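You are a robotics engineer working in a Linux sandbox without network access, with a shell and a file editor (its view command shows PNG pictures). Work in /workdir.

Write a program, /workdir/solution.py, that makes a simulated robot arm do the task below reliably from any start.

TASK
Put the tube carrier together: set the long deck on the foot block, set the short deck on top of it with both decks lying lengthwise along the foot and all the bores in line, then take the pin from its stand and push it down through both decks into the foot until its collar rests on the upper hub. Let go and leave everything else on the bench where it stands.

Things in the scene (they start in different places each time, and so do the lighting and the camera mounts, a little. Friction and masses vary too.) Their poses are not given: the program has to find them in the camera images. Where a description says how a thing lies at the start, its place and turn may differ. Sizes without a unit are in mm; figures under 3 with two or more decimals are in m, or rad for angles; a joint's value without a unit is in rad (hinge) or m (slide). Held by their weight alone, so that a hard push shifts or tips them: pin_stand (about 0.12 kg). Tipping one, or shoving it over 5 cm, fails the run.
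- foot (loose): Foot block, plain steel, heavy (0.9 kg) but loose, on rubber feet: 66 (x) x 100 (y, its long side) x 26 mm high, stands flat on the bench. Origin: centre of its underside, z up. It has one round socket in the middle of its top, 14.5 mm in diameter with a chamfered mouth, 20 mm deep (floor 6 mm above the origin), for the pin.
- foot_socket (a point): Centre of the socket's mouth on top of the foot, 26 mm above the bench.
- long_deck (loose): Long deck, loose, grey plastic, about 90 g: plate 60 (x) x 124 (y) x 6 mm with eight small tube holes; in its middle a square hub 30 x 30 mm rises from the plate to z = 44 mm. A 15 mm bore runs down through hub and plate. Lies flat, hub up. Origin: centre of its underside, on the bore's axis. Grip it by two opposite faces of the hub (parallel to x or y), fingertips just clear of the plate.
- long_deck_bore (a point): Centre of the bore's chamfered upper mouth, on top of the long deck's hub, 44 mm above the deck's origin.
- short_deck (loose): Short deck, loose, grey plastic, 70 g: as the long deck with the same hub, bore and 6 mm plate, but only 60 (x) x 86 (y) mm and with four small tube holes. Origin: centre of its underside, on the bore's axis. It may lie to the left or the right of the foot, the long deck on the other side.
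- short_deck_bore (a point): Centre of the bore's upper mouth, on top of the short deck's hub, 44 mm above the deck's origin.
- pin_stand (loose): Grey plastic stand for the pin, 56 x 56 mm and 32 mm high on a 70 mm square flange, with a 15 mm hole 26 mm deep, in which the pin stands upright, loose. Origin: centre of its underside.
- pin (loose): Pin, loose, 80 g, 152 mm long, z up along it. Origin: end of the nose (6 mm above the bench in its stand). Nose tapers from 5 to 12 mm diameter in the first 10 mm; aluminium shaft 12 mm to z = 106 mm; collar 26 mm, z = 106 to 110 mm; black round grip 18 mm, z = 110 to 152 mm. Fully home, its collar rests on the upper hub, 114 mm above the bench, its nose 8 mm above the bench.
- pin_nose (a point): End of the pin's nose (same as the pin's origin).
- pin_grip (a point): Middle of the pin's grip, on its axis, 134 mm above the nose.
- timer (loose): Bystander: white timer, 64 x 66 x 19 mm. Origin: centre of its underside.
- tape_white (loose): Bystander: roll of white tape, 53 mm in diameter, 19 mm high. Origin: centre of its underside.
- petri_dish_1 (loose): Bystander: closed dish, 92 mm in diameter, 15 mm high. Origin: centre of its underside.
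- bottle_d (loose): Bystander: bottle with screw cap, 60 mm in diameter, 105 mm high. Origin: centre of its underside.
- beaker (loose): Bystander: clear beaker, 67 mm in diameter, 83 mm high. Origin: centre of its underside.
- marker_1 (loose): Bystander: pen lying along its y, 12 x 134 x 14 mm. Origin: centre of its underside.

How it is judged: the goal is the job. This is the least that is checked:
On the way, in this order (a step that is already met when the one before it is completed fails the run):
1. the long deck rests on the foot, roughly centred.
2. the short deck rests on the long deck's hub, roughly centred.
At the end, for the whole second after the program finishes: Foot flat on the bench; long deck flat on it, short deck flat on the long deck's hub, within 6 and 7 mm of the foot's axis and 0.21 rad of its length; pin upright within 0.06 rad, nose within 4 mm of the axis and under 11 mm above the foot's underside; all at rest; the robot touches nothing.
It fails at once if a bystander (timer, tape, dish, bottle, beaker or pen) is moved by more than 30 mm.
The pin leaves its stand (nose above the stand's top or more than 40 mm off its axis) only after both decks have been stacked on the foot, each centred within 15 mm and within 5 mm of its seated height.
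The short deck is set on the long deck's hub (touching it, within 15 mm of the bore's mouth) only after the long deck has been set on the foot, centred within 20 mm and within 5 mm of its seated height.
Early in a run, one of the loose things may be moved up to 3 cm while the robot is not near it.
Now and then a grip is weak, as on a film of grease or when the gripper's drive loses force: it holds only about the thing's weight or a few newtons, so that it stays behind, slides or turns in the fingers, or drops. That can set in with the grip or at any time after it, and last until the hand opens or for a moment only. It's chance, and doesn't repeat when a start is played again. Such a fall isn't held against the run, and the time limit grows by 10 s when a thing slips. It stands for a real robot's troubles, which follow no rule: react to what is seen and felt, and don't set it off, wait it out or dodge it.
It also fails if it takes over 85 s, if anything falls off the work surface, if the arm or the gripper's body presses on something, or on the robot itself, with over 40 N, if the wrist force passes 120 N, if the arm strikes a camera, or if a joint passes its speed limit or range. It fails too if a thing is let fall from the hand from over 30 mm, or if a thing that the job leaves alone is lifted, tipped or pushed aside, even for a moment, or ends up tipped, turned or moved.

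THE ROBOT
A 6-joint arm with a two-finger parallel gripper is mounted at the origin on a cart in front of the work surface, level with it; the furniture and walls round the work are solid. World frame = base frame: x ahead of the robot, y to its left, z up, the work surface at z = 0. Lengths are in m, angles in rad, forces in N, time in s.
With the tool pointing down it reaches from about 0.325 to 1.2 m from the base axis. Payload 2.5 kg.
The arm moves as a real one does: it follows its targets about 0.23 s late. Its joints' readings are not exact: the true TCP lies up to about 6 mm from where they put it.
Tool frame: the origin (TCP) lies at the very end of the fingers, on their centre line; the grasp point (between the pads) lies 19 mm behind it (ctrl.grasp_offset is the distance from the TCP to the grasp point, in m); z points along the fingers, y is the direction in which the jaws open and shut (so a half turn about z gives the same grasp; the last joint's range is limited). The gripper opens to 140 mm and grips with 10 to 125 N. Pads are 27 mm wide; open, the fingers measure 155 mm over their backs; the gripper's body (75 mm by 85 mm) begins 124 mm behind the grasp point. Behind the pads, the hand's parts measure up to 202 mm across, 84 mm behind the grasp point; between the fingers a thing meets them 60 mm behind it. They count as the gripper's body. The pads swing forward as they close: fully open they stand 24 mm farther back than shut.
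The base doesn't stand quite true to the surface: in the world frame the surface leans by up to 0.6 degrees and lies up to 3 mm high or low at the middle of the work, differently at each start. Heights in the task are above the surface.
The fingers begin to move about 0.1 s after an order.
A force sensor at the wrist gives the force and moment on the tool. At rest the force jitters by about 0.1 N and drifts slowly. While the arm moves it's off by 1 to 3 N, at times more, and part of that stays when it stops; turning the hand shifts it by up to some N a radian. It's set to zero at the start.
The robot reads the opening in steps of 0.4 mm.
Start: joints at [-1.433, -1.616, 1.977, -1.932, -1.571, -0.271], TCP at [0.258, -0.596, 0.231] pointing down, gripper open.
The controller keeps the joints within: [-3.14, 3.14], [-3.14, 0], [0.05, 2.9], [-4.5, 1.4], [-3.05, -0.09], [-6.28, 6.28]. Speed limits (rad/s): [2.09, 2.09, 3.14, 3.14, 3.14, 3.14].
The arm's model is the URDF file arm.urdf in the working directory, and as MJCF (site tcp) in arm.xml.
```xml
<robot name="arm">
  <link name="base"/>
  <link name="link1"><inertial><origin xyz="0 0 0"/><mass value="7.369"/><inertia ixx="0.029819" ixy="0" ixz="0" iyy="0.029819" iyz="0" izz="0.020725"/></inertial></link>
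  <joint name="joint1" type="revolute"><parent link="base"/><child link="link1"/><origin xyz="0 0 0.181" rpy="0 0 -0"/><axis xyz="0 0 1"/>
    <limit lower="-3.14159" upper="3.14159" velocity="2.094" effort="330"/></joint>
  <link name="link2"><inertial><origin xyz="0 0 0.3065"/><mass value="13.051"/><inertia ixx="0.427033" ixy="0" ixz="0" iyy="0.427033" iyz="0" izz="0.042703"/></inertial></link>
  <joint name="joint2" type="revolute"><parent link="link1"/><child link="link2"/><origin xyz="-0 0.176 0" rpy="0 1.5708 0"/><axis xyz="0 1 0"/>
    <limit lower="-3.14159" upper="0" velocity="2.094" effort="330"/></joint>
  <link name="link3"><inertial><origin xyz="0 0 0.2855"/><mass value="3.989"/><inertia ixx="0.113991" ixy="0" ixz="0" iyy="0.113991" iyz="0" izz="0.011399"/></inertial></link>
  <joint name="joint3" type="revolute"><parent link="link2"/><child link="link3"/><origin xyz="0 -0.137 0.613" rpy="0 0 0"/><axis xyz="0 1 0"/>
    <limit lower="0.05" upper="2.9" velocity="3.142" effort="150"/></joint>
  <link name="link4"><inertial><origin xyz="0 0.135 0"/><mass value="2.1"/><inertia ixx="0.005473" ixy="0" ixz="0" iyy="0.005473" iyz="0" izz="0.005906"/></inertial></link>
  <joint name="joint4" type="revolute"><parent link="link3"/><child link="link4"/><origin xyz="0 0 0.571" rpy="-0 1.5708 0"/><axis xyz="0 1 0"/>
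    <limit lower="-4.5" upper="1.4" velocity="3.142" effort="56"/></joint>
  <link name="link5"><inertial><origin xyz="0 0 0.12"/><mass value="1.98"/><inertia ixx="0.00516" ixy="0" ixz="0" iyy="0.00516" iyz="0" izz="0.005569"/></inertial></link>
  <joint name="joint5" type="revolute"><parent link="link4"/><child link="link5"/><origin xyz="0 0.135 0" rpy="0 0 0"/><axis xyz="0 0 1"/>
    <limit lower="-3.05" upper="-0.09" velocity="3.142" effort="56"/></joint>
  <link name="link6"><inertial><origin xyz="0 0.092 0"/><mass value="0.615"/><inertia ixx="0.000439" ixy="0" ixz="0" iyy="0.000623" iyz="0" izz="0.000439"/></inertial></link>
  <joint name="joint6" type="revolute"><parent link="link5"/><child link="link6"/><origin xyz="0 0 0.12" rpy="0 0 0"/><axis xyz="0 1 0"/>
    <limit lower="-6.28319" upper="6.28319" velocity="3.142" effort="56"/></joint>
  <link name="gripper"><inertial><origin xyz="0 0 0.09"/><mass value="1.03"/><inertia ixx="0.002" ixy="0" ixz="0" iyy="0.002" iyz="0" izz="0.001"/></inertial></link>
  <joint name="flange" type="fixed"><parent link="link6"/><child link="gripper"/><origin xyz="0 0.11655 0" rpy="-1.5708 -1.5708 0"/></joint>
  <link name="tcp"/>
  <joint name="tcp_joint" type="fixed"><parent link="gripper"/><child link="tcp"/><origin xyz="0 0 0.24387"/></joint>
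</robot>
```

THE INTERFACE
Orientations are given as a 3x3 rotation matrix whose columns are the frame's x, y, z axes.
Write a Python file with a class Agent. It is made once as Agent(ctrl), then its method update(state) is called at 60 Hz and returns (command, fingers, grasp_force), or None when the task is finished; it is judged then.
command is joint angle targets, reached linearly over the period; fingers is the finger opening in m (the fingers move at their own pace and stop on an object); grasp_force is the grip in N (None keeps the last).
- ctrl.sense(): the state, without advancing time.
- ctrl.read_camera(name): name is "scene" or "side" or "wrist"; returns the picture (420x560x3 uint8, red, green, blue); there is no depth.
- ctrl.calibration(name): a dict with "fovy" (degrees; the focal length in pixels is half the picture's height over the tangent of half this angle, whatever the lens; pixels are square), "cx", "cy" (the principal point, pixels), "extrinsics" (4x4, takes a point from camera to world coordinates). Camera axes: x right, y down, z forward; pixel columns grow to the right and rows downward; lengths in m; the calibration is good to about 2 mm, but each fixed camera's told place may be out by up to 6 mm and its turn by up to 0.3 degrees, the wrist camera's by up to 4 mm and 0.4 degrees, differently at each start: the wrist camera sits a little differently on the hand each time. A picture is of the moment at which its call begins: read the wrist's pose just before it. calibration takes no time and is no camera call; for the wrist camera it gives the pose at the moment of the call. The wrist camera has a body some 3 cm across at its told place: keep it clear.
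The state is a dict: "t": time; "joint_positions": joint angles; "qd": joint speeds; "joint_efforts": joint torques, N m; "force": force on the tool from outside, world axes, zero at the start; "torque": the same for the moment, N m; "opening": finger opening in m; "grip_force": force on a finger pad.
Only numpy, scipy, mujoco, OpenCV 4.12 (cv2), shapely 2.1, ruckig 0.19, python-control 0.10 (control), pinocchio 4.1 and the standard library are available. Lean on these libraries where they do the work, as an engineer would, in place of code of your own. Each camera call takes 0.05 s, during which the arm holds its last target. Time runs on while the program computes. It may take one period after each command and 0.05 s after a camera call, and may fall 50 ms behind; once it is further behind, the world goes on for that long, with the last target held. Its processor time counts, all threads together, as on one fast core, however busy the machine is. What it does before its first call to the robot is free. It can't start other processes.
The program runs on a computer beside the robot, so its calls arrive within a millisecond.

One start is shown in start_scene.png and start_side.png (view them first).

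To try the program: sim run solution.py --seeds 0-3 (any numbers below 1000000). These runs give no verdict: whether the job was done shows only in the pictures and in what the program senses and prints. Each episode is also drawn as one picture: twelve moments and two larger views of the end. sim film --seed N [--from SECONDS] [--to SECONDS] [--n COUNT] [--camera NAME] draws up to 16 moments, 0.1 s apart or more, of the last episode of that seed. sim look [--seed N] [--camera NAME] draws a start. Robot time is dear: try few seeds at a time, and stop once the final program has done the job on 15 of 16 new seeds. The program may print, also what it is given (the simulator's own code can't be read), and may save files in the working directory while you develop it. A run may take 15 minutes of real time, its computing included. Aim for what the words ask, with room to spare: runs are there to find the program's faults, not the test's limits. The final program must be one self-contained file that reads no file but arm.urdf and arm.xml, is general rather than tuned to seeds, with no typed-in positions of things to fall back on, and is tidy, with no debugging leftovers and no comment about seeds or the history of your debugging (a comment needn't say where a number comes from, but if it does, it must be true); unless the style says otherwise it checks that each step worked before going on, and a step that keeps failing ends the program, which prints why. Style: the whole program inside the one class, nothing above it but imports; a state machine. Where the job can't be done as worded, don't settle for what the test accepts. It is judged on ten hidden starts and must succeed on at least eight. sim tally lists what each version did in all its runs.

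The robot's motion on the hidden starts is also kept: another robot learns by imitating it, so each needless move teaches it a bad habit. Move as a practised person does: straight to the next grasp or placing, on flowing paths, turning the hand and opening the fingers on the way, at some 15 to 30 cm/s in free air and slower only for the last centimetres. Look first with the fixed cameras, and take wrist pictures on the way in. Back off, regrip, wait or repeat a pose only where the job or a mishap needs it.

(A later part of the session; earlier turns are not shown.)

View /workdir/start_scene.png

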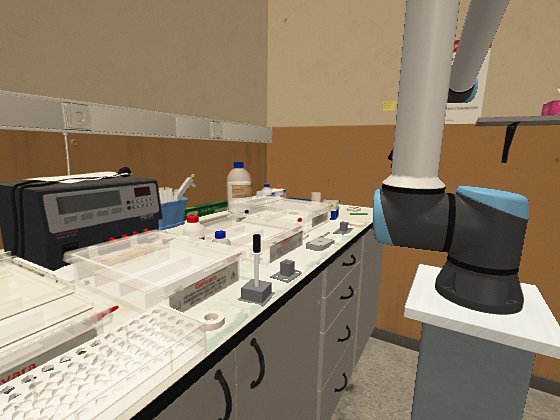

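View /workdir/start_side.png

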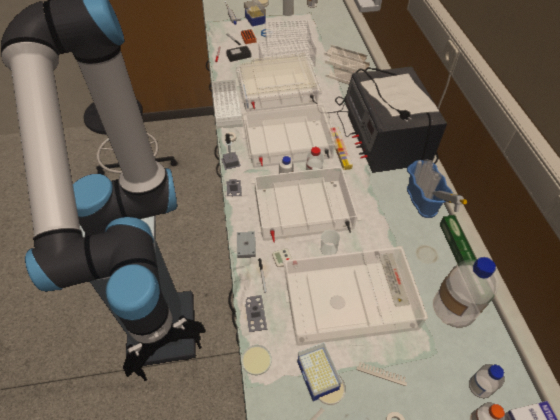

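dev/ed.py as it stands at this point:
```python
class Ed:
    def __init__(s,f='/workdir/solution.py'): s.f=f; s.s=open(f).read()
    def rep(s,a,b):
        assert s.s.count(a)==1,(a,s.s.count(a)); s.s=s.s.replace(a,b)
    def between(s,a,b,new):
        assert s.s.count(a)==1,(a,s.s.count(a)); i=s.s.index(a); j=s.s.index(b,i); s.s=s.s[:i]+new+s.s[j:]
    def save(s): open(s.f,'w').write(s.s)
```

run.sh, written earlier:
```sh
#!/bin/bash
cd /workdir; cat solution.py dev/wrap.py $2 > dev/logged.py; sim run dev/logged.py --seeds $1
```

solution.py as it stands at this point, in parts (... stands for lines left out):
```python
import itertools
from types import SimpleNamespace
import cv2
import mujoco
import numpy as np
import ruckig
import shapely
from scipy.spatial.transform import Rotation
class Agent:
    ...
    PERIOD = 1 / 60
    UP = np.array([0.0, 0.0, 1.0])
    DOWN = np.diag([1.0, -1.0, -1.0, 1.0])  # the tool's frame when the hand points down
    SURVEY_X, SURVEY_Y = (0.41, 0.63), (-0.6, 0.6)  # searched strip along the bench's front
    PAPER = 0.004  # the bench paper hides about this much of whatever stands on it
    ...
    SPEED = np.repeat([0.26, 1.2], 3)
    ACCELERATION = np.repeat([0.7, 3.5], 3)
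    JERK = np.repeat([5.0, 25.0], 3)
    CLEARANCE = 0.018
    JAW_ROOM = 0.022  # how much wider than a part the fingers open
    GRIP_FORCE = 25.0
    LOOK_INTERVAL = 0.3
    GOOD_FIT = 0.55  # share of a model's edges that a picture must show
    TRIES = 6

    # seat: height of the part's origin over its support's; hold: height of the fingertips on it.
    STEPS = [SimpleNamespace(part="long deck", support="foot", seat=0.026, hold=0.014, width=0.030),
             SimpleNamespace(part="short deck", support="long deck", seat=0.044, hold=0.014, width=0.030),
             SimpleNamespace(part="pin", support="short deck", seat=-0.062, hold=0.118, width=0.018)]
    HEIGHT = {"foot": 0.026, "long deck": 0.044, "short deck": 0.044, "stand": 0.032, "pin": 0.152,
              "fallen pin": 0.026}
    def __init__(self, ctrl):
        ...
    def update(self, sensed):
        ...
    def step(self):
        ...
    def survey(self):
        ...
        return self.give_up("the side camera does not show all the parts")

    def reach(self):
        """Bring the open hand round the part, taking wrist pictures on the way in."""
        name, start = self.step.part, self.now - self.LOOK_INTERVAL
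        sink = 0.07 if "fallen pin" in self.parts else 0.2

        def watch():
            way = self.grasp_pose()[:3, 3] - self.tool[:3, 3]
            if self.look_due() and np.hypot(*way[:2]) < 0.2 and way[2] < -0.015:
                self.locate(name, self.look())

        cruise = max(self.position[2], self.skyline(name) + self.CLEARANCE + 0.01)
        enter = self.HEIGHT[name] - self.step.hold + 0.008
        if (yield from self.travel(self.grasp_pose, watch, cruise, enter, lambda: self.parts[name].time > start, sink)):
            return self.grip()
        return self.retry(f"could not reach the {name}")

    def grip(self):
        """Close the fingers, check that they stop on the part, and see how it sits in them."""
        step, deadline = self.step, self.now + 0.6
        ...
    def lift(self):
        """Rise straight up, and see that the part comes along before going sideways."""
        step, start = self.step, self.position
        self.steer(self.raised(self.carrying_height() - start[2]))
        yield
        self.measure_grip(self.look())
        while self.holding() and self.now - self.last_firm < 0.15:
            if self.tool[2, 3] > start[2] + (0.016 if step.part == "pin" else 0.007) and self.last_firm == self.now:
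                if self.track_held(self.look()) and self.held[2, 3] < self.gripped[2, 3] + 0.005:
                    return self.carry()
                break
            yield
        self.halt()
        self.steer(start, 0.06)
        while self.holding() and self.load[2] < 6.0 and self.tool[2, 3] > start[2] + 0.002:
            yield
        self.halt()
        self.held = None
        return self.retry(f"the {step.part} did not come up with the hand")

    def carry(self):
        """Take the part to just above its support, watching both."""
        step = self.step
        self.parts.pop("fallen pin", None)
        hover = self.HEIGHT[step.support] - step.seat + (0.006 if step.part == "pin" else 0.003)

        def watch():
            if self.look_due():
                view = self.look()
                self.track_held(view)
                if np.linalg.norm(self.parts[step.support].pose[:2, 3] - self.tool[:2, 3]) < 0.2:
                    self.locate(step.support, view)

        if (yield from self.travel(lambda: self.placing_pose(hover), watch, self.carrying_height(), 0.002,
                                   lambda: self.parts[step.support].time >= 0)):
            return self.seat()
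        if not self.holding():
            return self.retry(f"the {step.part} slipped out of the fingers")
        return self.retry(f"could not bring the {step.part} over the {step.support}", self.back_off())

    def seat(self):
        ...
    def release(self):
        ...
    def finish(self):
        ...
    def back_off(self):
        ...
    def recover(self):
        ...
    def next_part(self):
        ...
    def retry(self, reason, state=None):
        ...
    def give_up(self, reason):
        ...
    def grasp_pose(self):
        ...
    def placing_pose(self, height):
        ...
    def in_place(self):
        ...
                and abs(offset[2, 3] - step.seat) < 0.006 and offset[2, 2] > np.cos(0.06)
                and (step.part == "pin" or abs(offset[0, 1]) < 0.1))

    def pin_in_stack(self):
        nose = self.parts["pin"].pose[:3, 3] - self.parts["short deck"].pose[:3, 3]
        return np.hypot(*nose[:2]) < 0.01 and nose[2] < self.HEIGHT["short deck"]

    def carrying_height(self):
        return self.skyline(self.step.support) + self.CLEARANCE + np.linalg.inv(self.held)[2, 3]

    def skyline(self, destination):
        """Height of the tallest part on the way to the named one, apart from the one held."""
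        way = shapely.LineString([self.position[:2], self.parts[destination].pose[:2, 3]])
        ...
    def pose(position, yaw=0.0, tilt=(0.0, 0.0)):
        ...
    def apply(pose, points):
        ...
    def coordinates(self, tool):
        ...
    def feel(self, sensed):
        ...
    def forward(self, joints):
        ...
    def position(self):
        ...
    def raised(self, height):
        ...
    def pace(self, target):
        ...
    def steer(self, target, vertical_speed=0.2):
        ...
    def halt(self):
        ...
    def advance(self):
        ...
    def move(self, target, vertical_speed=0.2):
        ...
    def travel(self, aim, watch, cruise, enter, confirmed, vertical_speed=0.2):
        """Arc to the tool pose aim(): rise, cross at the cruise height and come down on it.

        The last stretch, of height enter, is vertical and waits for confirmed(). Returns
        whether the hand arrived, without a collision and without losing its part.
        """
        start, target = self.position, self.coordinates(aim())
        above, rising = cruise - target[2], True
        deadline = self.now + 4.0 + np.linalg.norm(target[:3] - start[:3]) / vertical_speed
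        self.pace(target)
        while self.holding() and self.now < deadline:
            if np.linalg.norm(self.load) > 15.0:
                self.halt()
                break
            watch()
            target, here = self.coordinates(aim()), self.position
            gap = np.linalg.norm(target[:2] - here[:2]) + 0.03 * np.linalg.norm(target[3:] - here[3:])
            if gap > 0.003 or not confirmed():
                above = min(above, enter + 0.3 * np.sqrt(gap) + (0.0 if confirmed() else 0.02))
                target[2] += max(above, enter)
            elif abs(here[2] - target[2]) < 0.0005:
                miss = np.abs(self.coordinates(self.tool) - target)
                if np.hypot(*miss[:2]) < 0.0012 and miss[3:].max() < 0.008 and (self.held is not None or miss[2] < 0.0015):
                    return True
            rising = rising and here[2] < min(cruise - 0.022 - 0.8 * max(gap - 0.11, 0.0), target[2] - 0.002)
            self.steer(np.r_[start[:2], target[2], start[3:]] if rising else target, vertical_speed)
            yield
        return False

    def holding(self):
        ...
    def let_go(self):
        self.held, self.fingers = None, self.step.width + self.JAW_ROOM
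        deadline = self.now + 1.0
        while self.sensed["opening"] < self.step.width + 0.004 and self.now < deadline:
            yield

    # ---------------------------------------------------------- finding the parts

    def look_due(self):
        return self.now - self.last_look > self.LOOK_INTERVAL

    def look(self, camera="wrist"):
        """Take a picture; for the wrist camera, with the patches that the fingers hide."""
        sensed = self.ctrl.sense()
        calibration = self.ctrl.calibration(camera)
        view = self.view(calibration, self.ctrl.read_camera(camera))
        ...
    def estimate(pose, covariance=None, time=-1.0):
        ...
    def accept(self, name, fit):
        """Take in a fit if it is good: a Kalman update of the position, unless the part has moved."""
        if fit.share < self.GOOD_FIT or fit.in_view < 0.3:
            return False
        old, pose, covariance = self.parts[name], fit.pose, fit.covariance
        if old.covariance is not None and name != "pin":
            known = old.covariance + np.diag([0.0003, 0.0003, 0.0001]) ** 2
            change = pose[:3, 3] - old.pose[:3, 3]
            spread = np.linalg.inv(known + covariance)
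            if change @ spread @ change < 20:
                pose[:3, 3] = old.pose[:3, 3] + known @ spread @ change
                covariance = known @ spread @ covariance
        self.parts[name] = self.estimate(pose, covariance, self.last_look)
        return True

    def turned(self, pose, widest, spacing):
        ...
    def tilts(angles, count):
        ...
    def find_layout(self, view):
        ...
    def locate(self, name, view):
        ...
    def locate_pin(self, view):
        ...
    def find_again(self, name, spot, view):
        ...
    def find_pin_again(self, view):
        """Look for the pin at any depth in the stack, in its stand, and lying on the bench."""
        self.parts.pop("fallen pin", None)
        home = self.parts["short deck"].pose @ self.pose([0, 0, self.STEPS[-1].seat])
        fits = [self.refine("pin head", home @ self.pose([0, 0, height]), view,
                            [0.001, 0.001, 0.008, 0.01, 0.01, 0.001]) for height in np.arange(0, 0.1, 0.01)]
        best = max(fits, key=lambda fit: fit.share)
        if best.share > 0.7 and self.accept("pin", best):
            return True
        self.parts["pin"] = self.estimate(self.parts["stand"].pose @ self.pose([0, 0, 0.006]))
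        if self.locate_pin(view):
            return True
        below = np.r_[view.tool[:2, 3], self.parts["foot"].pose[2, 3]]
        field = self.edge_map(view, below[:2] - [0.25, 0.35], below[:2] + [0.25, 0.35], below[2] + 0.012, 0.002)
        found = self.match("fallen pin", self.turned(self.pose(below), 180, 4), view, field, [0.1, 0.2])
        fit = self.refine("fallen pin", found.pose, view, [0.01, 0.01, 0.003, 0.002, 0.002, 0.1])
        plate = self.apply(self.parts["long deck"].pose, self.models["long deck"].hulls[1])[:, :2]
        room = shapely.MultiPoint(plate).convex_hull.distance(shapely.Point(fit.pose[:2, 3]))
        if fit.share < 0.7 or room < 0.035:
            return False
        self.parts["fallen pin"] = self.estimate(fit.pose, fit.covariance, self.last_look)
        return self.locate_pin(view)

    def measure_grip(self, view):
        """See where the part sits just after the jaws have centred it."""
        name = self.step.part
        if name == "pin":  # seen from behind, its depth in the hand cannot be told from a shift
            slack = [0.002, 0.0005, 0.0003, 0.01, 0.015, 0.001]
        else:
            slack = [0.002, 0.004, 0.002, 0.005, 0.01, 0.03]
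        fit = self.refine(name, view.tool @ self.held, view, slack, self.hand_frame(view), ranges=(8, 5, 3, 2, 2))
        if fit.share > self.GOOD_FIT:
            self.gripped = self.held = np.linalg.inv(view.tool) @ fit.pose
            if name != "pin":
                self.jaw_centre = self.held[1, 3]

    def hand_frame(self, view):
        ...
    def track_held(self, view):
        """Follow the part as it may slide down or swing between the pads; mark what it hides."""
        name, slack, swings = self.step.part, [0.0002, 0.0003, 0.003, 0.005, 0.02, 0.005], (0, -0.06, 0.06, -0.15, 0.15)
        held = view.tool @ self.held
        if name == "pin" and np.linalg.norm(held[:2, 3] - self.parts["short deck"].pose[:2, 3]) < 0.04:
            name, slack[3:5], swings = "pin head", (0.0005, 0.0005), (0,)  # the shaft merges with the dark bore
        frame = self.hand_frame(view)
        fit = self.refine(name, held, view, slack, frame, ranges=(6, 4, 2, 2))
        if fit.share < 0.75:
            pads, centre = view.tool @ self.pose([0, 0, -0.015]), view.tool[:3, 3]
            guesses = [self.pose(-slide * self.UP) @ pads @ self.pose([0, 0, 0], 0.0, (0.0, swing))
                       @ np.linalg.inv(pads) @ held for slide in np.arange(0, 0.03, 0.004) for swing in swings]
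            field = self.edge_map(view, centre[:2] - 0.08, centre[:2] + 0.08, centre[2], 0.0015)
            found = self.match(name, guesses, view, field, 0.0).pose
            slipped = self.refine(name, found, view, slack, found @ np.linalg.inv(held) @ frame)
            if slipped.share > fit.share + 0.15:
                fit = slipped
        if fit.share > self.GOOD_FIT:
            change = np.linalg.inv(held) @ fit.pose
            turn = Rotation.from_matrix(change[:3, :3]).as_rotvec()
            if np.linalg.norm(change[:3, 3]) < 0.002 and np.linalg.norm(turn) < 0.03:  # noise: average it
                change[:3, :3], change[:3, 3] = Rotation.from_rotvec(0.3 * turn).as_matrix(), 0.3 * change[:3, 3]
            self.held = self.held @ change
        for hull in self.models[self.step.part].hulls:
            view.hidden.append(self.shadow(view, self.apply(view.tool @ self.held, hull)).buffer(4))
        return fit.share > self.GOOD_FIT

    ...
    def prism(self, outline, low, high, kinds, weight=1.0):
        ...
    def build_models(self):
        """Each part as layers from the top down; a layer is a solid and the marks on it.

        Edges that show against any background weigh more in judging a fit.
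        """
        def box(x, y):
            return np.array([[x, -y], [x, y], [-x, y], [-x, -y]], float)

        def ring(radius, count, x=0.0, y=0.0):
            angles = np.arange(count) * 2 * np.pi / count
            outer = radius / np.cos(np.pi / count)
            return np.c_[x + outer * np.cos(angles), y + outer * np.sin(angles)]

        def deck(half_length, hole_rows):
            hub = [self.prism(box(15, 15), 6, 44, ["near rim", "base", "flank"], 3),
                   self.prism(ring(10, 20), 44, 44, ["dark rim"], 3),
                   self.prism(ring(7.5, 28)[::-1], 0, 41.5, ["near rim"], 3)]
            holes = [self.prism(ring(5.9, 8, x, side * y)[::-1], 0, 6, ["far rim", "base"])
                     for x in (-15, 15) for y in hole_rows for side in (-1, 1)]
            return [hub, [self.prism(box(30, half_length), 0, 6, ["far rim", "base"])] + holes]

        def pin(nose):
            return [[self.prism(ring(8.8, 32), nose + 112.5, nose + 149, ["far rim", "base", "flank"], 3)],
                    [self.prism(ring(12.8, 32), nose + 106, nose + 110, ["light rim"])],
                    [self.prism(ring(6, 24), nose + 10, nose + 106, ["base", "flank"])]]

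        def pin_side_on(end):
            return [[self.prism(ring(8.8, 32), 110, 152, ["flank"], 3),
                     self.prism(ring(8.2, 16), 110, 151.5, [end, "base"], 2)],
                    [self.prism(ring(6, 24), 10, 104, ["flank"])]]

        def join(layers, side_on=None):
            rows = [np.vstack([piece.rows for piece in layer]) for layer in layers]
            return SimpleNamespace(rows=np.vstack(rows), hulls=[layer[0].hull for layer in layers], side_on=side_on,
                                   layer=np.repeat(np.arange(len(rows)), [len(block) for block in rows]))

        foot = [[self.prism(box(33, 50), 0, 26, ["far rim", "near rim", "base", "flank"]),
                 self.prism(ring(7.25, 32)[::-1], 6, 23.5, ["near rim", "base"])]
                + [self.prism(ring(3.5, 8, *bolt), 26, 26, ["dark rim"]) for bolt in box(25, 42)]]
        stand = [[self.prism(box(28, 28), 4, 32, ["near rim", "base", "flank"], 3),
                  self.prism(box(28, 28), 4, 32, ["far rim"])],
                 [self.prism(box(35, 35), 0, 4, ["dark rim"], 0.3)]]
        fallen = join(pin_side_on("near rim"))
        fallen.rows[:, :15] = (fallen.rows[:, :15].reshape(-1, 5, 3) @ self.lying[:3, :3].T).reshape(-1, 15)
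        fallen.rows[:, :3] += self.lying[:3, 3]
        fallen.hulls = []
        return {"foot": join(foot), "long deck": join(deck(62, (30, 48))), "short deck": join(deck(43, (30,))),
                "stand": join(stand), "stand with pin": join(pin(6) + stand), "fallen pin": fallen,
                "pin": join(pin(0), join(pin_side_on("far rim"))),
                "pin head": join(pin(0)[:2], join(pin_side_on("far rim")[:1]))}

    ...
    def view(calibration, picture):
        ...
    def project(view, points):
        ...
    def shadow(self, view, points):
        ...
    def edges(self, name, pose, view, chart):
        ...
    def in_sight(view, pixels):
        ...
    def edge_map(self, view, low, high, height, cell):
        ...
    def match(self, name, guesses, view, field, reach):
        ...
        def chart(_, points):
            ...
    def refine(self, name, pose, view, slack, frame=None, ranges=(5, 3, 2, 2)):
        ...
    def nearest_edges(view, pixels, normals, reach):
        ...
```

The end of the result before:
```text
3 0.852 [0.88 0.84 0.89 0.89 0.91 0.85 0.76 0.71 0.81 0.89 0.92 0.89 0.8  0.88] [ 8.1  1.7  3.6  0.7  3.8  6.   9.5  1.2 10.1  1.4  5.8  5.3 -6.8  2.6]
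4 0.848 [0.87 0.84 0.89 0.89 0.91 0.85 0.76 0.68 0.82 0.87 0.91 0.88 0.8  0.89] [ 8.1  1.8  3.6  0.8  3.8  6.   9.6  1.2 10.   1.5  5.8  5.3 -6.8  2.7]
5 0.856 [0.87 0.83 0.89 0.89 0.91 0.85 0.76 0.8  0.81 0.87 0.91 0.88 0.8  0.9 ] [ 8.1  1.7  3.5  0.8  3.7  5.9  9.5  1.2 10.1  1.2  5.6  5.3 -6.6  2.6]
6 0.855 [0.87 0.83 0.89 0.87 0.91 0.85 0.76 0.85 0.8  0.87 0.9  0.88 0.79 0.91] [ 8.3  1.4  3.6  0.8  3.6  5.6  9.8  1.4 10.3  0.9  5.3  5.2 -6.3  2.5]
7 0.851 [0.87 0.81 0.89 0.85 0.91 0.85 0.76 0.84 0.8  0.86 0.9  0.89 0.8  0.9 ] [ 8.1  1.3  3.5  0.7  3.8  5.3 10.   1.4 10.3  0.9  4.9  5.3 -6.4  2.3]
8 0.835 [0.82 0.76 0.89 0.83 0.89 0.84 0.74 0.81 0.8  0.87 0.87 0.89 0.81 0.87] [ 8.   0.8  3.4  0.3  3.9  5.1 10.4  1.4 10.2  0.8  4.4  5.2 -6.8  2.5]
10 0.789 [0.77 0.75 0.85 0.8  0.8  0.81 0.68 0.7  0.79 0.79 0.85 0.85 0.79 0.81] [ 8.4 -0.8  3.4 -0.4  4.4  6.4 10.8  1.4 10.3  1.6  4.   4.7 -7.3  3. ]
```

```bash
cd /workdir/dev; python - <<'E'
from ed import Ed
e=Ed()
e.s=e.s.replace('box(28, 28), 4, 32','box(28, 28), 6, 32').replace('box(35, 35), 0, 4','box(35, 35), 0, 6')
e.rep('''    GOOD_FIT = 0.55  # share of a model's edges that a picture must show
''','''    GOOD_FIT, GOOD_FIT_HELD = 0.55, 0.45  # share of the edges in view that must be found
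''')
e.s=e.s.replace("fit.share > self.GOOD_FIT:","fit.share > self.GOOD_FIT_HELD:").replace("return fit.share > self.GOOD_FIT\n","return fit.share > self.GOOD_FIT_HELD\n")
e.between('''        def watch():
            if self.look_due():
                view = self.look()''','''        if (yield from self.travel(lambda''','''        def watch():
            near = np.linalg.norm(self.parts[step.support].pose[:2, 3] - self.tool[:2, 3]) < 0.2
            if self.look_due(0.5 if self.last_firm < self.now else 1 if near else 2):
                view = self.look()
                self.track_held(view)
                if near:
                    self.locate(step.support, view)

''')
e.rep('''    def look_due(self):
        return self.now - self.last_look > self.LOOK_INTERVAL
''','''    def look_due(self, intervals=1):
        return self.now - self.last_look > intervals * self.LOOK_INTERVAL
''')
e.rep('''        self.steer(self.raised(self.carrying_height() - start[2]))
        yield
''','''        target, speed = self.raised(self.carrying_height() - start[2]), 0.2
        if step.part == "short deck" and 0.06 < self.apart(step.part, step.support) and self.overhung():
            away = start[:2] - self.parts[step.support].pose[:2, 3]
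            target[:2], speed = start[:2] + 0.015 * away / np.linalg.norm(away), 0.02
        self.steer(target, speed)
        yield
'''.replace(" and 0.06 < self.apart(step.part, step.support)",""))
e.rep('''    def carrying_height(self):''','''    def plate(self, deck):
        """Outline of a deck's plate, seen from above."""
        return shapely.MultiPoint(self.apply(self.parts[deck].pose, self.models[deck].hulls[1])[:, :2]).convex_hull

    def overhung(self):
        """Whether the short deck lies partly under the seated long deck, and must be drawn out."""
        return (self.parts["short deck"].pose[2, 3] < self.parts["long deck"].pose[2, 3] - 0.01
                and self.plate("short deck").distance(self.plate("long deck")) < 0.002)

    def carrying_height(self):''')
e.between('''        plate = self.apply(self.parts["long deck"].pose''','''            return False
        self.parts["fallen pin"] =''','''        if fit.share < 0.7 or self.plate("long deck").distance(shapely.Point(fit.pose[:2, 3])) < 0.035:
''')
e.save()
E
cat > fuzz.py <<'E'
import sys,os,numpy as np; os.chdir('/workdir'); sys.path.insert(0,'.'); import solution
A=solution.Agent(None); rng=np.random.default_rng(0); m=A.motion; m.current_position=[.5,0,.1,0,0,0]; T=A.position; bad=0; vs=.2
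for i in range(400000):
    r=rng.random()
    if r<.004: T=np.r_[rng.uniform(.4,.55),rng.uniform(-.5,.5),rng.uniform(0,.25),rng.normal(0,.05,2),rng.normal(0,.3)]; A.pace(T); vs=rng.choice([.2,.075,.007,.06,.02,.1])
    elif r<.06: T=T+rng.normal(0,10**rng.uniform(-7,-2.5),6)
    elif r<.3: T=T.copy(); T[2]+=rng.normal(0,1e-3)
    elif r<.301: m.current_velocity=m.current_acceleration=np.zeros(6); T=A.position
    A.steer(T,vs)
    try:
        res=A.planner.calculate(m,A.trajectory)
        if int(res)<0 if isinstance(res,int) else 'Error' in str(res): bad+=1
        m.current_position,m.current_velocity,m.current_acceleration=A.trajectory.at_time(rng.choice([1,1,1,2])/60)
    except Exception as e: bad+=1; print(str(e)[:200]) if bad<3 else 0
print('errors',bad)
E
python fuzz.py; cd ..; awk 'length>120{print FILENAME": "FNR}' solution.py
cat > dev/d3.py <<'E'
E
(cat dev/drop.py; echo 'PLAN=lambda k:{3836:(1,.16),21140:(2,.36),68626:(0,.13),9729:(1,.12)}[k%100000]') > dev/d3.py; dev/run.sh 10-13 dev/d3.py
```

```text
errors 0
solution.py: 445
seed 10: stopped at 13.27 s: the force at the wrist passed 120 N (13.27 s, 0.17 s of it while the program computed)
  peaks (forces smoothed over 0.04 s; joint_speed as a share of its limit): {'wrist_N': 126.86, 'joint_speed': 0.44}
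  printed:
    drop plan (1, 0.16)
    tag 3836
    dropping at 10.4, 0.158 from the foot
    10.7 s: the short deck slipped out of the fingers; trying again.
    13.2 s: could not reach the short deck; trying again.
seed 11: ran (27.05 s, 0.25 s of it while the program computed)
  peaks (forces smoothed over 0.04 s; joint_speed as a share of its limit): {'wrist_N': 17.54, 'joint_speed': 0.31}
  printed:
    drop plan (0, 0.13)
    tag 68626
    6.0 s: the long deck did not come up with the hand; trying again.
    dropping at 7.8, 0.119 from the foot
    The tube carrier is assembled.
    reach@0.0 grip@4.9 lift@5.1 recover@6.0 [off 20.0 243.9 -28.8 yaw 0.16] grip@6.2 lift@6.4 carry@6.8 seat@8.6 [left -0.2] release@9.3 [off 0.0 -0.6 0.1 yaw 0.00] reach@9.8 grip@11.9 lift@12.1 carry@12.5 seat@14.0 [left 0.4] release@14.7 [off 0.1 0.0 0.6 yaw 0.00] reach@15.2 grip@18.8 lift@19.0 carry@19.5 seat@21.9 [left -2.5] release@24.6 [off 0.0 0.6 0.2 yaw 0.00] finish@25.1 None@25.8
    min grip [0, 25, 26] max side load in pin seat 2.0
seed 12: ran (25.37 s, 0.77 s of it while the program computed)
  peaks (forces smoothed over 0.04 s; joint_speed as a share of its limit): {'wrist_N': 19.93, 'joint_speed': 0.32}
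  printed:
    drop plan (1, 0.12)
    tag 9729
    dropping at 12.2, 0.120 from the foot
    12.5 s: the short deck slipped out of the fingers; trying again.
    20.5 s: the short deck does not sit right on the long deck; trying again.
    23.9 s: giving up: the short deck is not to be found where the hand can take it.
    reach@0.0 grip@4.4 lift@4.7 carry@5.0 seat@6.7 [left 0.5] release@7.4 [off 0.2 0.0 0.7 yaw -0.00] reach@8.0 grip@10.4 lift@10.6 carry@11.0 recover@12.5 [off 2.2 -2.9 -42.3 yaw 0.06] reach@15.4 grip@16.9 lift@17.2 carry@17.6 seat@18.2 [left -7.0] release@20.0 [off 0.0 -0.0 -7.0 yaw 0.00] recover@20.5 None@23.9
    min grip [24, 0, 99] max side load in pin seat 0.0
seed 13: ran (33.62 s, 0.37 s of it while the program computed)
  peaks (forces smoothed over 0.04 s; joint_speed as a share of its limit): {'wrist_N': 25.76, 'joint_speed': 0.5}
  printed:
    drop plan (2, 0.36)
    tag 21140
    dropping at 18.4, 0.356 from the foot
    18.7 s: the pin slipped out of the fingers; trying again.
    28.3 s: the pin jammed 109 mm above its seat; trying again.
    The tube carrier is assembled.
    reach@0.0 grip@4.3 lift@4.5 carry@4.9 seat@6.6 [left -1.2] release@7.4 [off 0.1 -0.0 -0.8 yaw 0.00] reach@8.0 grip@10.3 lift@10.5 carry@10.9 seat@12.6 [left 1.8] release@13.0 [off 0.2 -0.1 1.8 yaw -0.00] reach@13.6 grip@16.7 lift@17.0 carry@17.5 recover@18.7 [off 5.2 266.2 -2.4 yaw -0.00] reach@19.7 grip@24.6 lift@24.9 carry@25.4 seat@27.9 back_off@28.3 carry@28.7 seat@29.1 [left 3.4] release@31.0 [off -0.1 -0.1 3.3 yaw -0.00] finish@31.6 None@32.2
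    min grip [6, 25, 0] max side load in pin seat 1.6
seed 10 drawn, picture: /workdir/pics/film_38_10.png
seed 11 drawn, picture: /workdir/pics/film_38_11.png
seed 12 drawn, picture: /workdir/pics/film_38_12.png
seed 13 drawn, picture: /workdir/pics/film_38_13.png
4 run
```

```bash
cd /workdir && cat -n solution.py | sed -n 1,420p
```

```bash
cd /workdir && cat -n solution.py | sed -n 420,830p
```

```bash
cd /workdir && cat dev/run.sh dev/wrap.py dev/drop.py dev/d3.py dev/replay.py dev/show.py dev/ed.py; sim tally
```

```text
     1	import itertools
     2	from types import SimpleNamespace
     3	
     4	import cv2
     5	import mujoco
     6	import numpy as np
     7	import ruckig
     8	import shapely
     9	from scipy.spatial.transform import Rotation
    10	
    11	
    12	class Agent:
    13	    """Puts the tube carrier together: long deck on the foot, short deck on it, pin through both.
    14	
    15	    After a survey with the side camera, a state machine takes each part through
    16	
    17	        reach -> grip -> lift -> carry -> seat -> release
    18	
    19	    and goes to recover when a check fails. A state is a generator that yields once per control
    20	    period and returns the next state, or None at the end. Parts are located by fitting their
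    21	    edges to the pictures. The held part and its support are measured by the same wrist camera,
    22	    so the errors of its mount and of the joint readings largely cancel.
    23	    """
    24	
    25	    PERIOD = 1 / 60
    26	    UP = np.array([0.0, 0.0, 1.0])
    27	    DOWN = np.diag([1.0, -1.0, -1.0, 1.0])  # the tool's frame when the hand points down
    28	    SURVEY_X, SURVEY_Y = (0.41, 0.63), (-0.6, 0.6)  # searched strip along the bench's front
    29	    PAPER = 0.004  # the bench paper hides about this much of whatever stands on it
    30	
    31	    # Limits on the coordinates x, y, z, tilt about x and y, and yaw.
    32	    SPEED = np.repeat([0.26, 1.2], 3)
    33	    ACCELERATION = np.repeat([0.7, 3.5], 3)
    34	    JERK = np.repeat([5.0, 25.0], 3)
    35	    CLEARANCE = 0.018
    36	    JAW_ROOM = 0.022  # how much wider than a part the fingers open
    37	    GRIP_FORCE = 25.0
    38	    LOOK_INTERVAL = 0.3
    39	    GOOD_FIT, GOOD_FIT_HELD = 0.55, 0.45  # share of the edges in view that must be found
    40	    TRIES = 6
    41	
    42	    # seat: height of the part's origin over its support's; hold: height of the fingertips on it.
    43	    STEPS = [SimpleNamespace(part="long deck", support="foot", seat=0.026, hold=0.014, width=0.030),
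    44	             SimpleNamespace(part="short deck", support="long deck", seat=0.044, hold=0.014, width=0.030),
    45	             SimpleNamespace(part="pin", support="short deck", seat=-0.062, hold=0.118, width=0.018)]
    46	    HEIGHT = {"foot": 0.026, "long deck": 0.044, "short deck": 0.044, "stand": 0.032, "pin": 0.152,
    47	              "fallen pin": 0.026}
    48	
    49	    def __init__(self, ctrl):
    50	        cv2.setNumThreads(1)
    51	        self.ctrl = ctrl
    52	        self.arm = mujoco.MjModel.from_xml_path("arm.xml")
    53	        self.arm_data = mujoco.MjData(self.arm)
    54	        # The pin lying on collar and nose, seen from the bench under its grip, with x to the nose.
    55	        self.lying = self.pose([0, 0, 0.0146], 0.0, (0.0, 0.07 - np.pi / 2)) @ self.pose([0, 0, -0.131])
    56	        self.models = self.build_models()
    57	        self.planner = ruckig.Ruckig(6)
    58	        self.trajectory = ruckig.Trajectory(6)
    59	        self.motion = ruckig.InputParameter(6)
    60	        self.motion.synchronization = ruckig.Synchronization.No
    61	        self.share = np.ones(6)  # of the limits, for each coordinate
    62	        self.joints = None  # commanded
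    63	        self.clock = 0.0  # time that the commanded motion has reached
    64	        self.fingers = self.STEPS[0].width + self.JAW_ROOM
    65	        self.force, self.force_offset = np.zeros(3), np.zeros(3)
    66	        self.parts = {}  # name -> estimate of the pose in the world
    67	        self.gripped = self.held = None  # the part's pose in the tool's frame: at first, and now
    68	        self.jaw_centre = 0.0  # tool y at which the wrist camera sees the middle of the jaws
    69	        self.last_look = self.last_firm = -1.0  # times of the last picture and the last firm grip
    70	        self.stage, self.tries = 0, 0
    71	        self.state = self.survey()
    72	
    73	    def update(self, sensed):
    74	        self.feel(sensed)
    75	        while self.state is not None:
    76	            try:
    77	                next(self.state)
    78	                return self.advance(), self.fingers, self.GRIP_FORCE
    79	            except StopIteration as transition:
    80	                self.state = transition.value
    81	        return None
    82	
    83	    @property
    84	    def step(self):
    85	        return self.STEPS[self.stage]
    86	
    87	    # ------------------------------------------------------------------ states
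    88	
    89	    def survey(self):
    90	        """Find the foot, both decks and the pin's stand with the side camera."""
    91	        for _ in range(self.TRIES):
    92	            layout = self.find_layout(self.look("side"))
    93	            if layout:
    94	                self.parts = {name: self.estimate(pose) for name, pose in layout.items()}
    95	                self.parts["pin"] = self.estimate(layout["stand"] @ self.pose([0, 0, 0.006]))
    96	                self.clock = self.ctrl.sense()["t"]
    97	                return self.reach()
    98	            yield
    99	        return self.give_up("the side camera does not show all the parts")
   100	
   101	    def reach(self):
   102	        """Bring the open hand round the part, taking wrist pictures on the way in."""
   103	        name, start = self.step.part, self.now - self.LOOK_INTERVAL
   104	        sink = 0.07 if "fallen pin" in self.parts else 0.2
   105	
   106	        def watch():
   107	            way = self.grasp_pose()[:3, 3] - self.tool[:3, 3]
   108	            if self.look_due() and np.hypot(*way[:2]) < 0.2 and way[2] < -0.015:
   109	                self.locate(name, self.look())
   110	
   111	        cruise = max(self.position[2], self.skyline(name) + self.CLEARANCE + 0.01)
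   112	        enter = self.HEIGHT[name] - self.step.hold + 0.008
   113	        if (yield from self.travel(self.grasp_pose, watch, cruise, enter, lambda: self.parts[name].time > start, sink)):
   114	            return self.grip()
   115	        return self.retry(f"could not reach the {name}")
   116	
   117	    def grip(self):
   118	        """Close the fingers, check that they stop on the part, and see how it sits in them."""
   119	        step, deadline = self.step, self.now + 0.6
   120	        self.fingers = 0.0
   121	        while self.last_firm < self.now < deadline:
   122	            yield
   123	        if self.now >= deadline or abs(self.sensed["opening"] - step.width) > 0.003:
   124	            return self.retry(f"the fingers have no proper grip on the {step.part}")
   125	        self.gripped = self.held = np.linalg.inv(self.grasp_pose()) @ self.parts[step.part].pose
   126	        return self.seat() if step.part == "pin" and self.pin_in_stack() else self.lift()
   127	
   128	    def lift(self):
   129	        """Rise straight up, and see that the part comes along before going sideways."""
   130	        step, start = self.step, self.position
   131	        target, speed = self.raised(self.carrying_height() - start[2]), 0.2
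   132	        if step.part == "short deck" and self.overhung():
   133	            away = start[:2] - self.parts[step.support].pose[:2, 3]
   134	            target[:2], speed = start[:2] + 0.015 * away / np.linalg.norm(away), 0.02
   135	        self.steer(target, speed)
   136	        yield
   137	        self.measure_grip(self.look())
   138	        while self.holding() and self.now - self.last_firm < 0.15:
   139	            if self.tool[2, 3] > start[2] + (0.016 if step.part == "pin" else 0.007) and self.last_firm == self.now:
   140	                if self.track_held(self.look()) and self.held[2, 3] < self.gripped[2, 3] + 0.005:
   141	                    return self.carry()
   142	                break
   143	            yield
   144	        self.halt()
   145	        self.steer(start, 0.06)
   146	        while self.holding() and self.load[2] < 6.0 and self.tool[2, 3] > start[2] + 0.002:
   147	            yield
   148	        self.halt()
   149	        self.held = None
   150	        return self.retry(f"the {step.part} did not come up with the hand")
   151	
   152	    def carry(self):
   153	        """Take the part to just above its support, watching both."""
   154	        step = self.step
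   155	        self.parts.pop("fallen pin", None)
   156	        hover = self.HEIGHT[step.support] - step.seat + (0.006 if step.part == "pin" else 0.003)
   157	
   158	        def watch():
   159	            near = np.linalg.norm(self.parts[step.support].pose[:2, 3] - self.tool[:2, 3]) < 0.2
   160	            if self.look_due(0.5 if self.last_firm < self.now else 1 if near else 2):
   161	                view = self.look()
   162	                self.track_held(view)
   163	                if near:
   164	                    self.locate(step.support, view)
   165	
   166	        if (yield from self.travel(lambda: self.placing_pose(hover), watch, self.carrying_height(), 0.002,
   167	                                   lambda: self.parts[step.support].time >= 0)):
   168	            return self.seat()
   169	        if not self.holding():
   170	            return self.retry(f"the {step.part} slipped out of the fingers")
   171	        return self.retry(f"could not bring the {step.part} over the {step.support}", self.back_off())
   172	
   173	    def seat(self):
   174	        """Lower the part until its support bears it; the pin gives way to sideways forces."""
   175	        step, yielded, weakened = self.step, np.zeros(2), False
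   176	        while self.holding():
   177	            if weakened and self.look_due():
   178	                self.track_held(self.look())
   179	            weakened |= self.last_firm < self.now
   180	            target = self.coordinates(self.placing_pose(0.0))
   181	            left = self.tool[2, 3] - target[2]
   182	            if self.load[2] > (5.0 if left > 0.004 else 2.5) or left < -0.007:
   183	                self.halt()
   184	                if left > 0.004:
   185	                    yield
   186	                    self.track_held(self.look())
   187	                    left = self.tool[2, 3] - self.placing_pose(0.0)[2, 3]
   188	                if left > 0.006:
   189	                    return self.retry(f"the {step.part} jammed {left * 1000:.0f} mm above its seat", self.back_off())
   190	                return self.release()
   191	            if step.part == "pin":
   192	                excess = max(0.0, 1 - 2.0 / (np.linalg.norm(self.load[:2]) + 1e-9))
   193	                yielded += 0.001 * excess * self.load[:2] * self.PERIOD
   194	            target[:2] += yielded
   195	            creeping = self.position[2] < target[2] + 0.0018
   196	            target[2] += -0.009 if creeping else 0.0015
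   197	            self.steer(target, 0.007 if creeping else 0.075)
   198	            yield
   199	        return self.retry(f"the {step.part} slipped out of the fingers")
   200	
   201	    def release(self):
   202	        """Let go, rise clear of the part and check by camera that it lies where it should."""
   203	        step = self.step
   204	        self.parts[step.part] = self.estimate(self.tool @ self.held, 0.0007 ** 2 * np.eye(3), 0.0)
   205	        yield from self.let_go()
   206	        target = self.raised(self.HEIGHT[step.part] - step.hold + self.CLEARANCE + 0.01)
   207	        self.steer(target)
   208	        while self.position[2] < target[2] - 0.022:
   209	            yield
   210	        self.locate(step.part, self.look())
   211	        if self.in_place():
   212	            return self.next_part()
   213	        return self.retry(f"the {step.part} does not sit right on the {step.support}")
   214	
   215	    def finish(self):
   216	        """Let the arm come to rest."""
   217	        while abs(self.tool[2, 3] - self.motion.target_position[2]) > 0.001:
   218	            yield
   219	        print("The tube carrier is assembled.")
   220	
   221	    def back_off(self):
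   222	        """Draw the held part up from whatever is in its way, for a new approach."""
   223	        target = self.raised(max(0.01, self.carrying_height() - self.position[2]))
   224	        yield from self.move(target, 0.1)
   225	        return self.carry()
   226	
   227	    def recover(self):
   228	        """Open the hand and find the part: still between the fingers, or else from higher up."""
   229	        name = self.step.part
   230	        if self.held is not None:
   231	            self.parts[name] = self.estimate(self.tool @ self.held)
   232	        spot = self.parts[name].pose[:3, 3]
   233	        self.steer(self.position + 0.2 * np.array(self.motion.current_velocity))
   234	        yield from self.let_go()
   235	        if self.parts[name].time >= 0 and self.locate(name, self.look()):
   236	            return self.next_part() if self.in_place() else self.reach()
   237	        height = max(self.position[2], self.skyline(name) + self.CLEARANCE + 0.02, 0.11)
   238	        yield from self.move(np.r_[self.motion.target_position[:2], height, self.motion.target_position[3:]])
   239	        for offset in ([0.0, 0.0], [-0.04, 0.0], [-0.02, 0.07], [-0.02, -0.07]):
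   240	            if any(offset):
   241	                yield from self.move(np.r_[spot[:2] + offset, height, 0.0, 0.0, 0.0])
   242	            if self.find_again(name, spot, self.look()):
   243	                return self.next_part() if self.in_place() else self.reach()
   244	        return self.give_up(f"the {name} is not to be found where the hand can take it")
   245	
   246	    def next_part(self):
   247	        if self.stage == len(self.STEPS) - 1:
   248	            return self.finish()
   249	        self.stage, self.tries = self.stage + 1, 0
   250	        return self.reach()
   251	
   252	    def retry(self, reason, state=None):
   253	        self.tries += 1
   254	        if self.tries >= self.TRIES:
   255	            return self.give_up(reason)
   256	        print(f"{self.now:.1f} s: {reason}; trying again.")
   257	        return state or self.recover()
   258	
   259	    def give_up(self, reason):
   260	        print(f"{self.now:.1f} s: giving up: {reason}.")
   261	
   262	    # ----------------------------------------------------------- task geometry
   263	
   264	    def grasp_pose(self):
   265	        """Tool pose on the part's axis, with the jaws as nearly along the bench as it allows.
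   266	
   267	        A fallen pin is taken with the hand leaning back, so that less tilt stands it upright.
   268	        """
   269	        jaws = self.DOWN @ self.pose([0, -self.jaw_centre, 0])
   270	        if "fallen pin" in self.parts:
   271	            return self.parts["fallen pin"].pose @ self.pose([0.002, 0, 0.0105], 0.0, (0.0, -0.4)) @ jaws
   272	        part = self.parts[self.step.part].pose
   273	        yaw = self.coordinates(part @ self.DOWN)[5]
   274	        turn = -yaw if self.step.part == "pin" else -np.round(yaw / (np.pi / 2)) * np.pi / 2
   275	        return part @ self.pose([0, 0, self.step.hold], turn) @ jaws
   276	
   277	    def placing_pose(self, height):
   278	        """Tool pose that holds the part upright on its support's axis, this far above its seat."""
   279	        step = self.step
   280	        support = self.parts[step.support].pose
   281	        tool = np.linalg.inv(self.held)
   282	        own = self.coordinates(tool)[5]
   283	        if step.part == "pin":  # a tilted hand leans along the bench, where there is room
   284	            yaw = (0.0 if tool[2, 2] < -0.8 else np.copysign(np.pi / 2, self.position[5])) - own
   285	        else:
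   286	            yaw = self.coordinates(support @ self.DOWN)[5]
   287	            yaw -= np.round((yaw + own) / np.pi) * np.pi
   288	        return self.pose(support[:3, 3] + (step.seat + height) * self.UP, yaw) @ tool
   289	
   290	    def in_place(self):
   291	        """Whether the latest picture shows the part seated on its support."""
   292	        step = self.step
   293	        part = self.parts[step.part]
   294	        offset = np.linalg.inv(self.parts[step.support].pose) @ part.pose
   295	        return (part.time == self.last_look and np.hypot(*offset[:2, 3]) < 0.003
   296	                and abs(offset[2, 3] - step.seat) < 0.006 and offset[2, 2] > np.cos(0.06)
   297	                and (step.part == "pin" or abs(offset[0, 1]) < 0.1))
   298	
   299	    def pin_in_stack(self):
   300	        nose = self.parts["pin"].pose[:3, 3] - self.parts["short deck"].pose[:3, 3]
   301	        return np.hypot(*nose[:2]) < 0.01 and nose[2] < self.HEIGHT["short deck"]
   302	
   303	    def plate(self, deck):
   304	        """Outline of a deck's plate, seen from above."""
   305	        return shapely.MultiPoint(self.apply(self.parts[deck].pose, self.models[deck].hulls[1])[:, :2]).convex_hull
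   306	
   307	    def overhung(self):
   308	        """Whether the short deck lies partly under the seated long deck, and must be drawn out."""
   309	        return (self.parts["short deck"].pose[2, 3] < self.parts["long deck"].pose[2, 3] - 0.01
   310	                and self.plate("short deck").distance(self.plate("long deck")) < 0.002)
   311	
   312	    def carrying_height(self):
   313	        return self.skyline(self.step.support) + self.CLEARANCE + np.linalg.inv(self.held)[2, 3]
   314	
   315	    def skyline(self, destination):
   316	        """Height of the tallest part on the way to the named one, apart from the one held."""
   317	        way = shapely.LineString([self.position[:2], self.parts[destination].pose[:2, 3]])
   318	        return max(self.apply(part.pose, self.HEIGHT[name] * self.UP)[2] for name, part in self.parts.items()
   319	                   if (self.held is None or name != self.step.part)
   320	                   and way.distance(shapely.Point(part.pose[:2, 3])) < 0.08)
   321	
   322	    @staticmethod
   323	    def pose(position, yaw=0.0, tilt=(0.0, 0.0)):
   324	        """4x4 pose: turned by yaw about z, then tilted about the horizontal axes."""
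   325	        matrix = np.eye(4)
   326	        matrix[:3, :3] = cv2.Rodrigues(np.array([*tilt, 0.0]))[0] @ cv2.Rodrigues(np.array([0.0, 0.0, yaw]))[0]
   327	        matrix[:3, 3] = position
   328	        return matrix
   329	
   330	    @staticmethod
   331	    def apply(pose, points):
   332	        return points @ pose[:3, :3].T + pose[:3, 3]
   333	
   334	    def coordinates(self, tool):
   335	        """Tool pose as x, y, z, tilt about x and y, and yaw."""
   336	        axes = (tool @ self.DOWN)[:3, :3]
   337	        hinge = np.cross(self.UP, axes[:, 2])
   338	        tilt = hinge * np.arctan2(np.linalg.norm(hinge), axes[2, 2]) / (np.linalg.norm(hinge) + 1e-12)
   339	        level = Rotation.from_rotvec(-tilt).apply(axes[:, 0])
   340	        return np.r_[tool[:3, 3], tilt[:2], np.arctan2(level[1], level[0])]
   341	
   342	    # ------------------------------------------------------------------ motion
   343	
   344	    def feel(self, sensed):
   345	        """Take in the sensors; load is the wrist force less its slowly changing offset."""
   346	        self.sensed, self.now = sensed, sensed["t"]
   347	        self.tool = self.forward(sensed["joint_positions"])
   348	        if self.joints is None:
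   349	            self.joints = np.array(sensed["joint_positions"])
   350	            self.halt()
   351	        if sensed["grip_force"] > 0.6 * self.GRIP_FORCE:
   352	            self.last_firm = self.now
   353	        self.force += 0.5 * (sensed["force"] - self.force)
   354	        self.load = self.force - self.force_offset
   355	        self.force_offset += 0.02 * np.clip(self.load, -4.0, 4.0)
   356	
   357	    def forward(self, joints):
   358	        self.arm_data.qpos[:] = joints
   359	        mujoco.mj_kinematics(self.arm, self.arm_data)
   360	        tool = np.eye(4)
   361	        tool[:3, :3] = self.arm_data.site("tcp").xmat.reshape(3, 3)
   362	        tool[:3, 3] = self.arm_data.site("tcp").xpos
   363	        return tool
   364	
   365	    @property
   366	    def position(self):
   367	        """The commanded coordinates."""
   368	        return np.array(self.motion.current_position)
   369	
   370	    def raised(self, height):
   371	        return self.position + np.r_[height * self.UP, np.zeros(3)]
   372	
   373	    def pace(self, target):
   374	        """Share out the limits so that the sideways and turning motions run together."""
   375	        way = np.abs(target - self.position) / self.SPEED
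   376	        share = way / max(np.linalg.norm(way[:2]), np.linalg.norm(way[3:]), 1e-6)
   377	        if target[0] < self.position[0]:
   378	            share[[0, 5]] *= 1.8  # draw back from the trays early
   379	        self.share = np.clip(share, 0.25, 1.0)
   380	        self.share[2] = 1.0
   381	
   382	    def steer(self, target, vertical_speed=0.2):
   383	        speed = self.share * self.SPEED
   384	        speed[2] = vertical_speed
   385	        self.motion.target_position = target
   386	        self.motion.max_velocity = speed
   387	        self.motion.max_acceleration = self.share * self.ACCELERATION
   388	        self.motion.max_jerk = self.share * self.JERK
   389	
   390	    def halt(self):
   391	        """Stop at once where the arm is, without running out its lag."""
   392	        self.motion.current_position = self.coordinates(self.tool)
   393	        self.motion.current_velocity = self.motion.current_acceleration = np.zeros(6)
   394	        self.steer(self.position)
   395	
   396	    def advance(self):
   397	        """Next joint targets; time lost to a camera call is made up over the next periods."""
   398	        due = self.ctrl.sense()["t"] + self.PERIOD
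   399	        self.clock = max(self.clock, due - 5 * self.PERIOD)
   400	        span = min(due - self.clock, 2 * self.PERIOD)
   401	        self.clock += span
   402	        motion = self.motion
   403	        self.planner.calculate(motion, self.trajectory)
   404	        motion.current_position, motion.current_velocity, motion.current_acceleration = self.trajectory.at_time(span)
   405	        position = self.position
   406	        goal = self.pose(position[:3], position[5], position[3:5]) @ self.DOWN
   407	        jacobian = np.zeros((6, 6))
   408	        for _ in range(3):
   409	            tool = self.forward(self.joints)
   410	            mujoco.mj_comPos(self.arm, self.arm_data)
   411	            mujoco.mj_jacSite(self.arm, self.arm_data, jacobian[:3], jacobian[3:], self.arm.site("tcp").id)
   412	            turn = Rotation.from_matrix(goal[:3, :3] @ tool[:3, :3].T).as_rotvec()
   413	            self.joints = self.joints + np.linalg.solve(jacobian, np.r_[goal[:3, 3] - tool[:3, 3], turn])
   414	        return self.joints
   415	
   416	    def move(self, target, vertical_speed=0.2):
   417	        """Go to the given coordinates and all but stop there."""
   418	        self.share, deadline = np.ones(6), self.now + 3.0
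   419	        self.steer(target, vertical_speed)
   420	        while np.abs(self.coordinates(self.tool) - target).max() > 0.008 and self.now < deadline:
```

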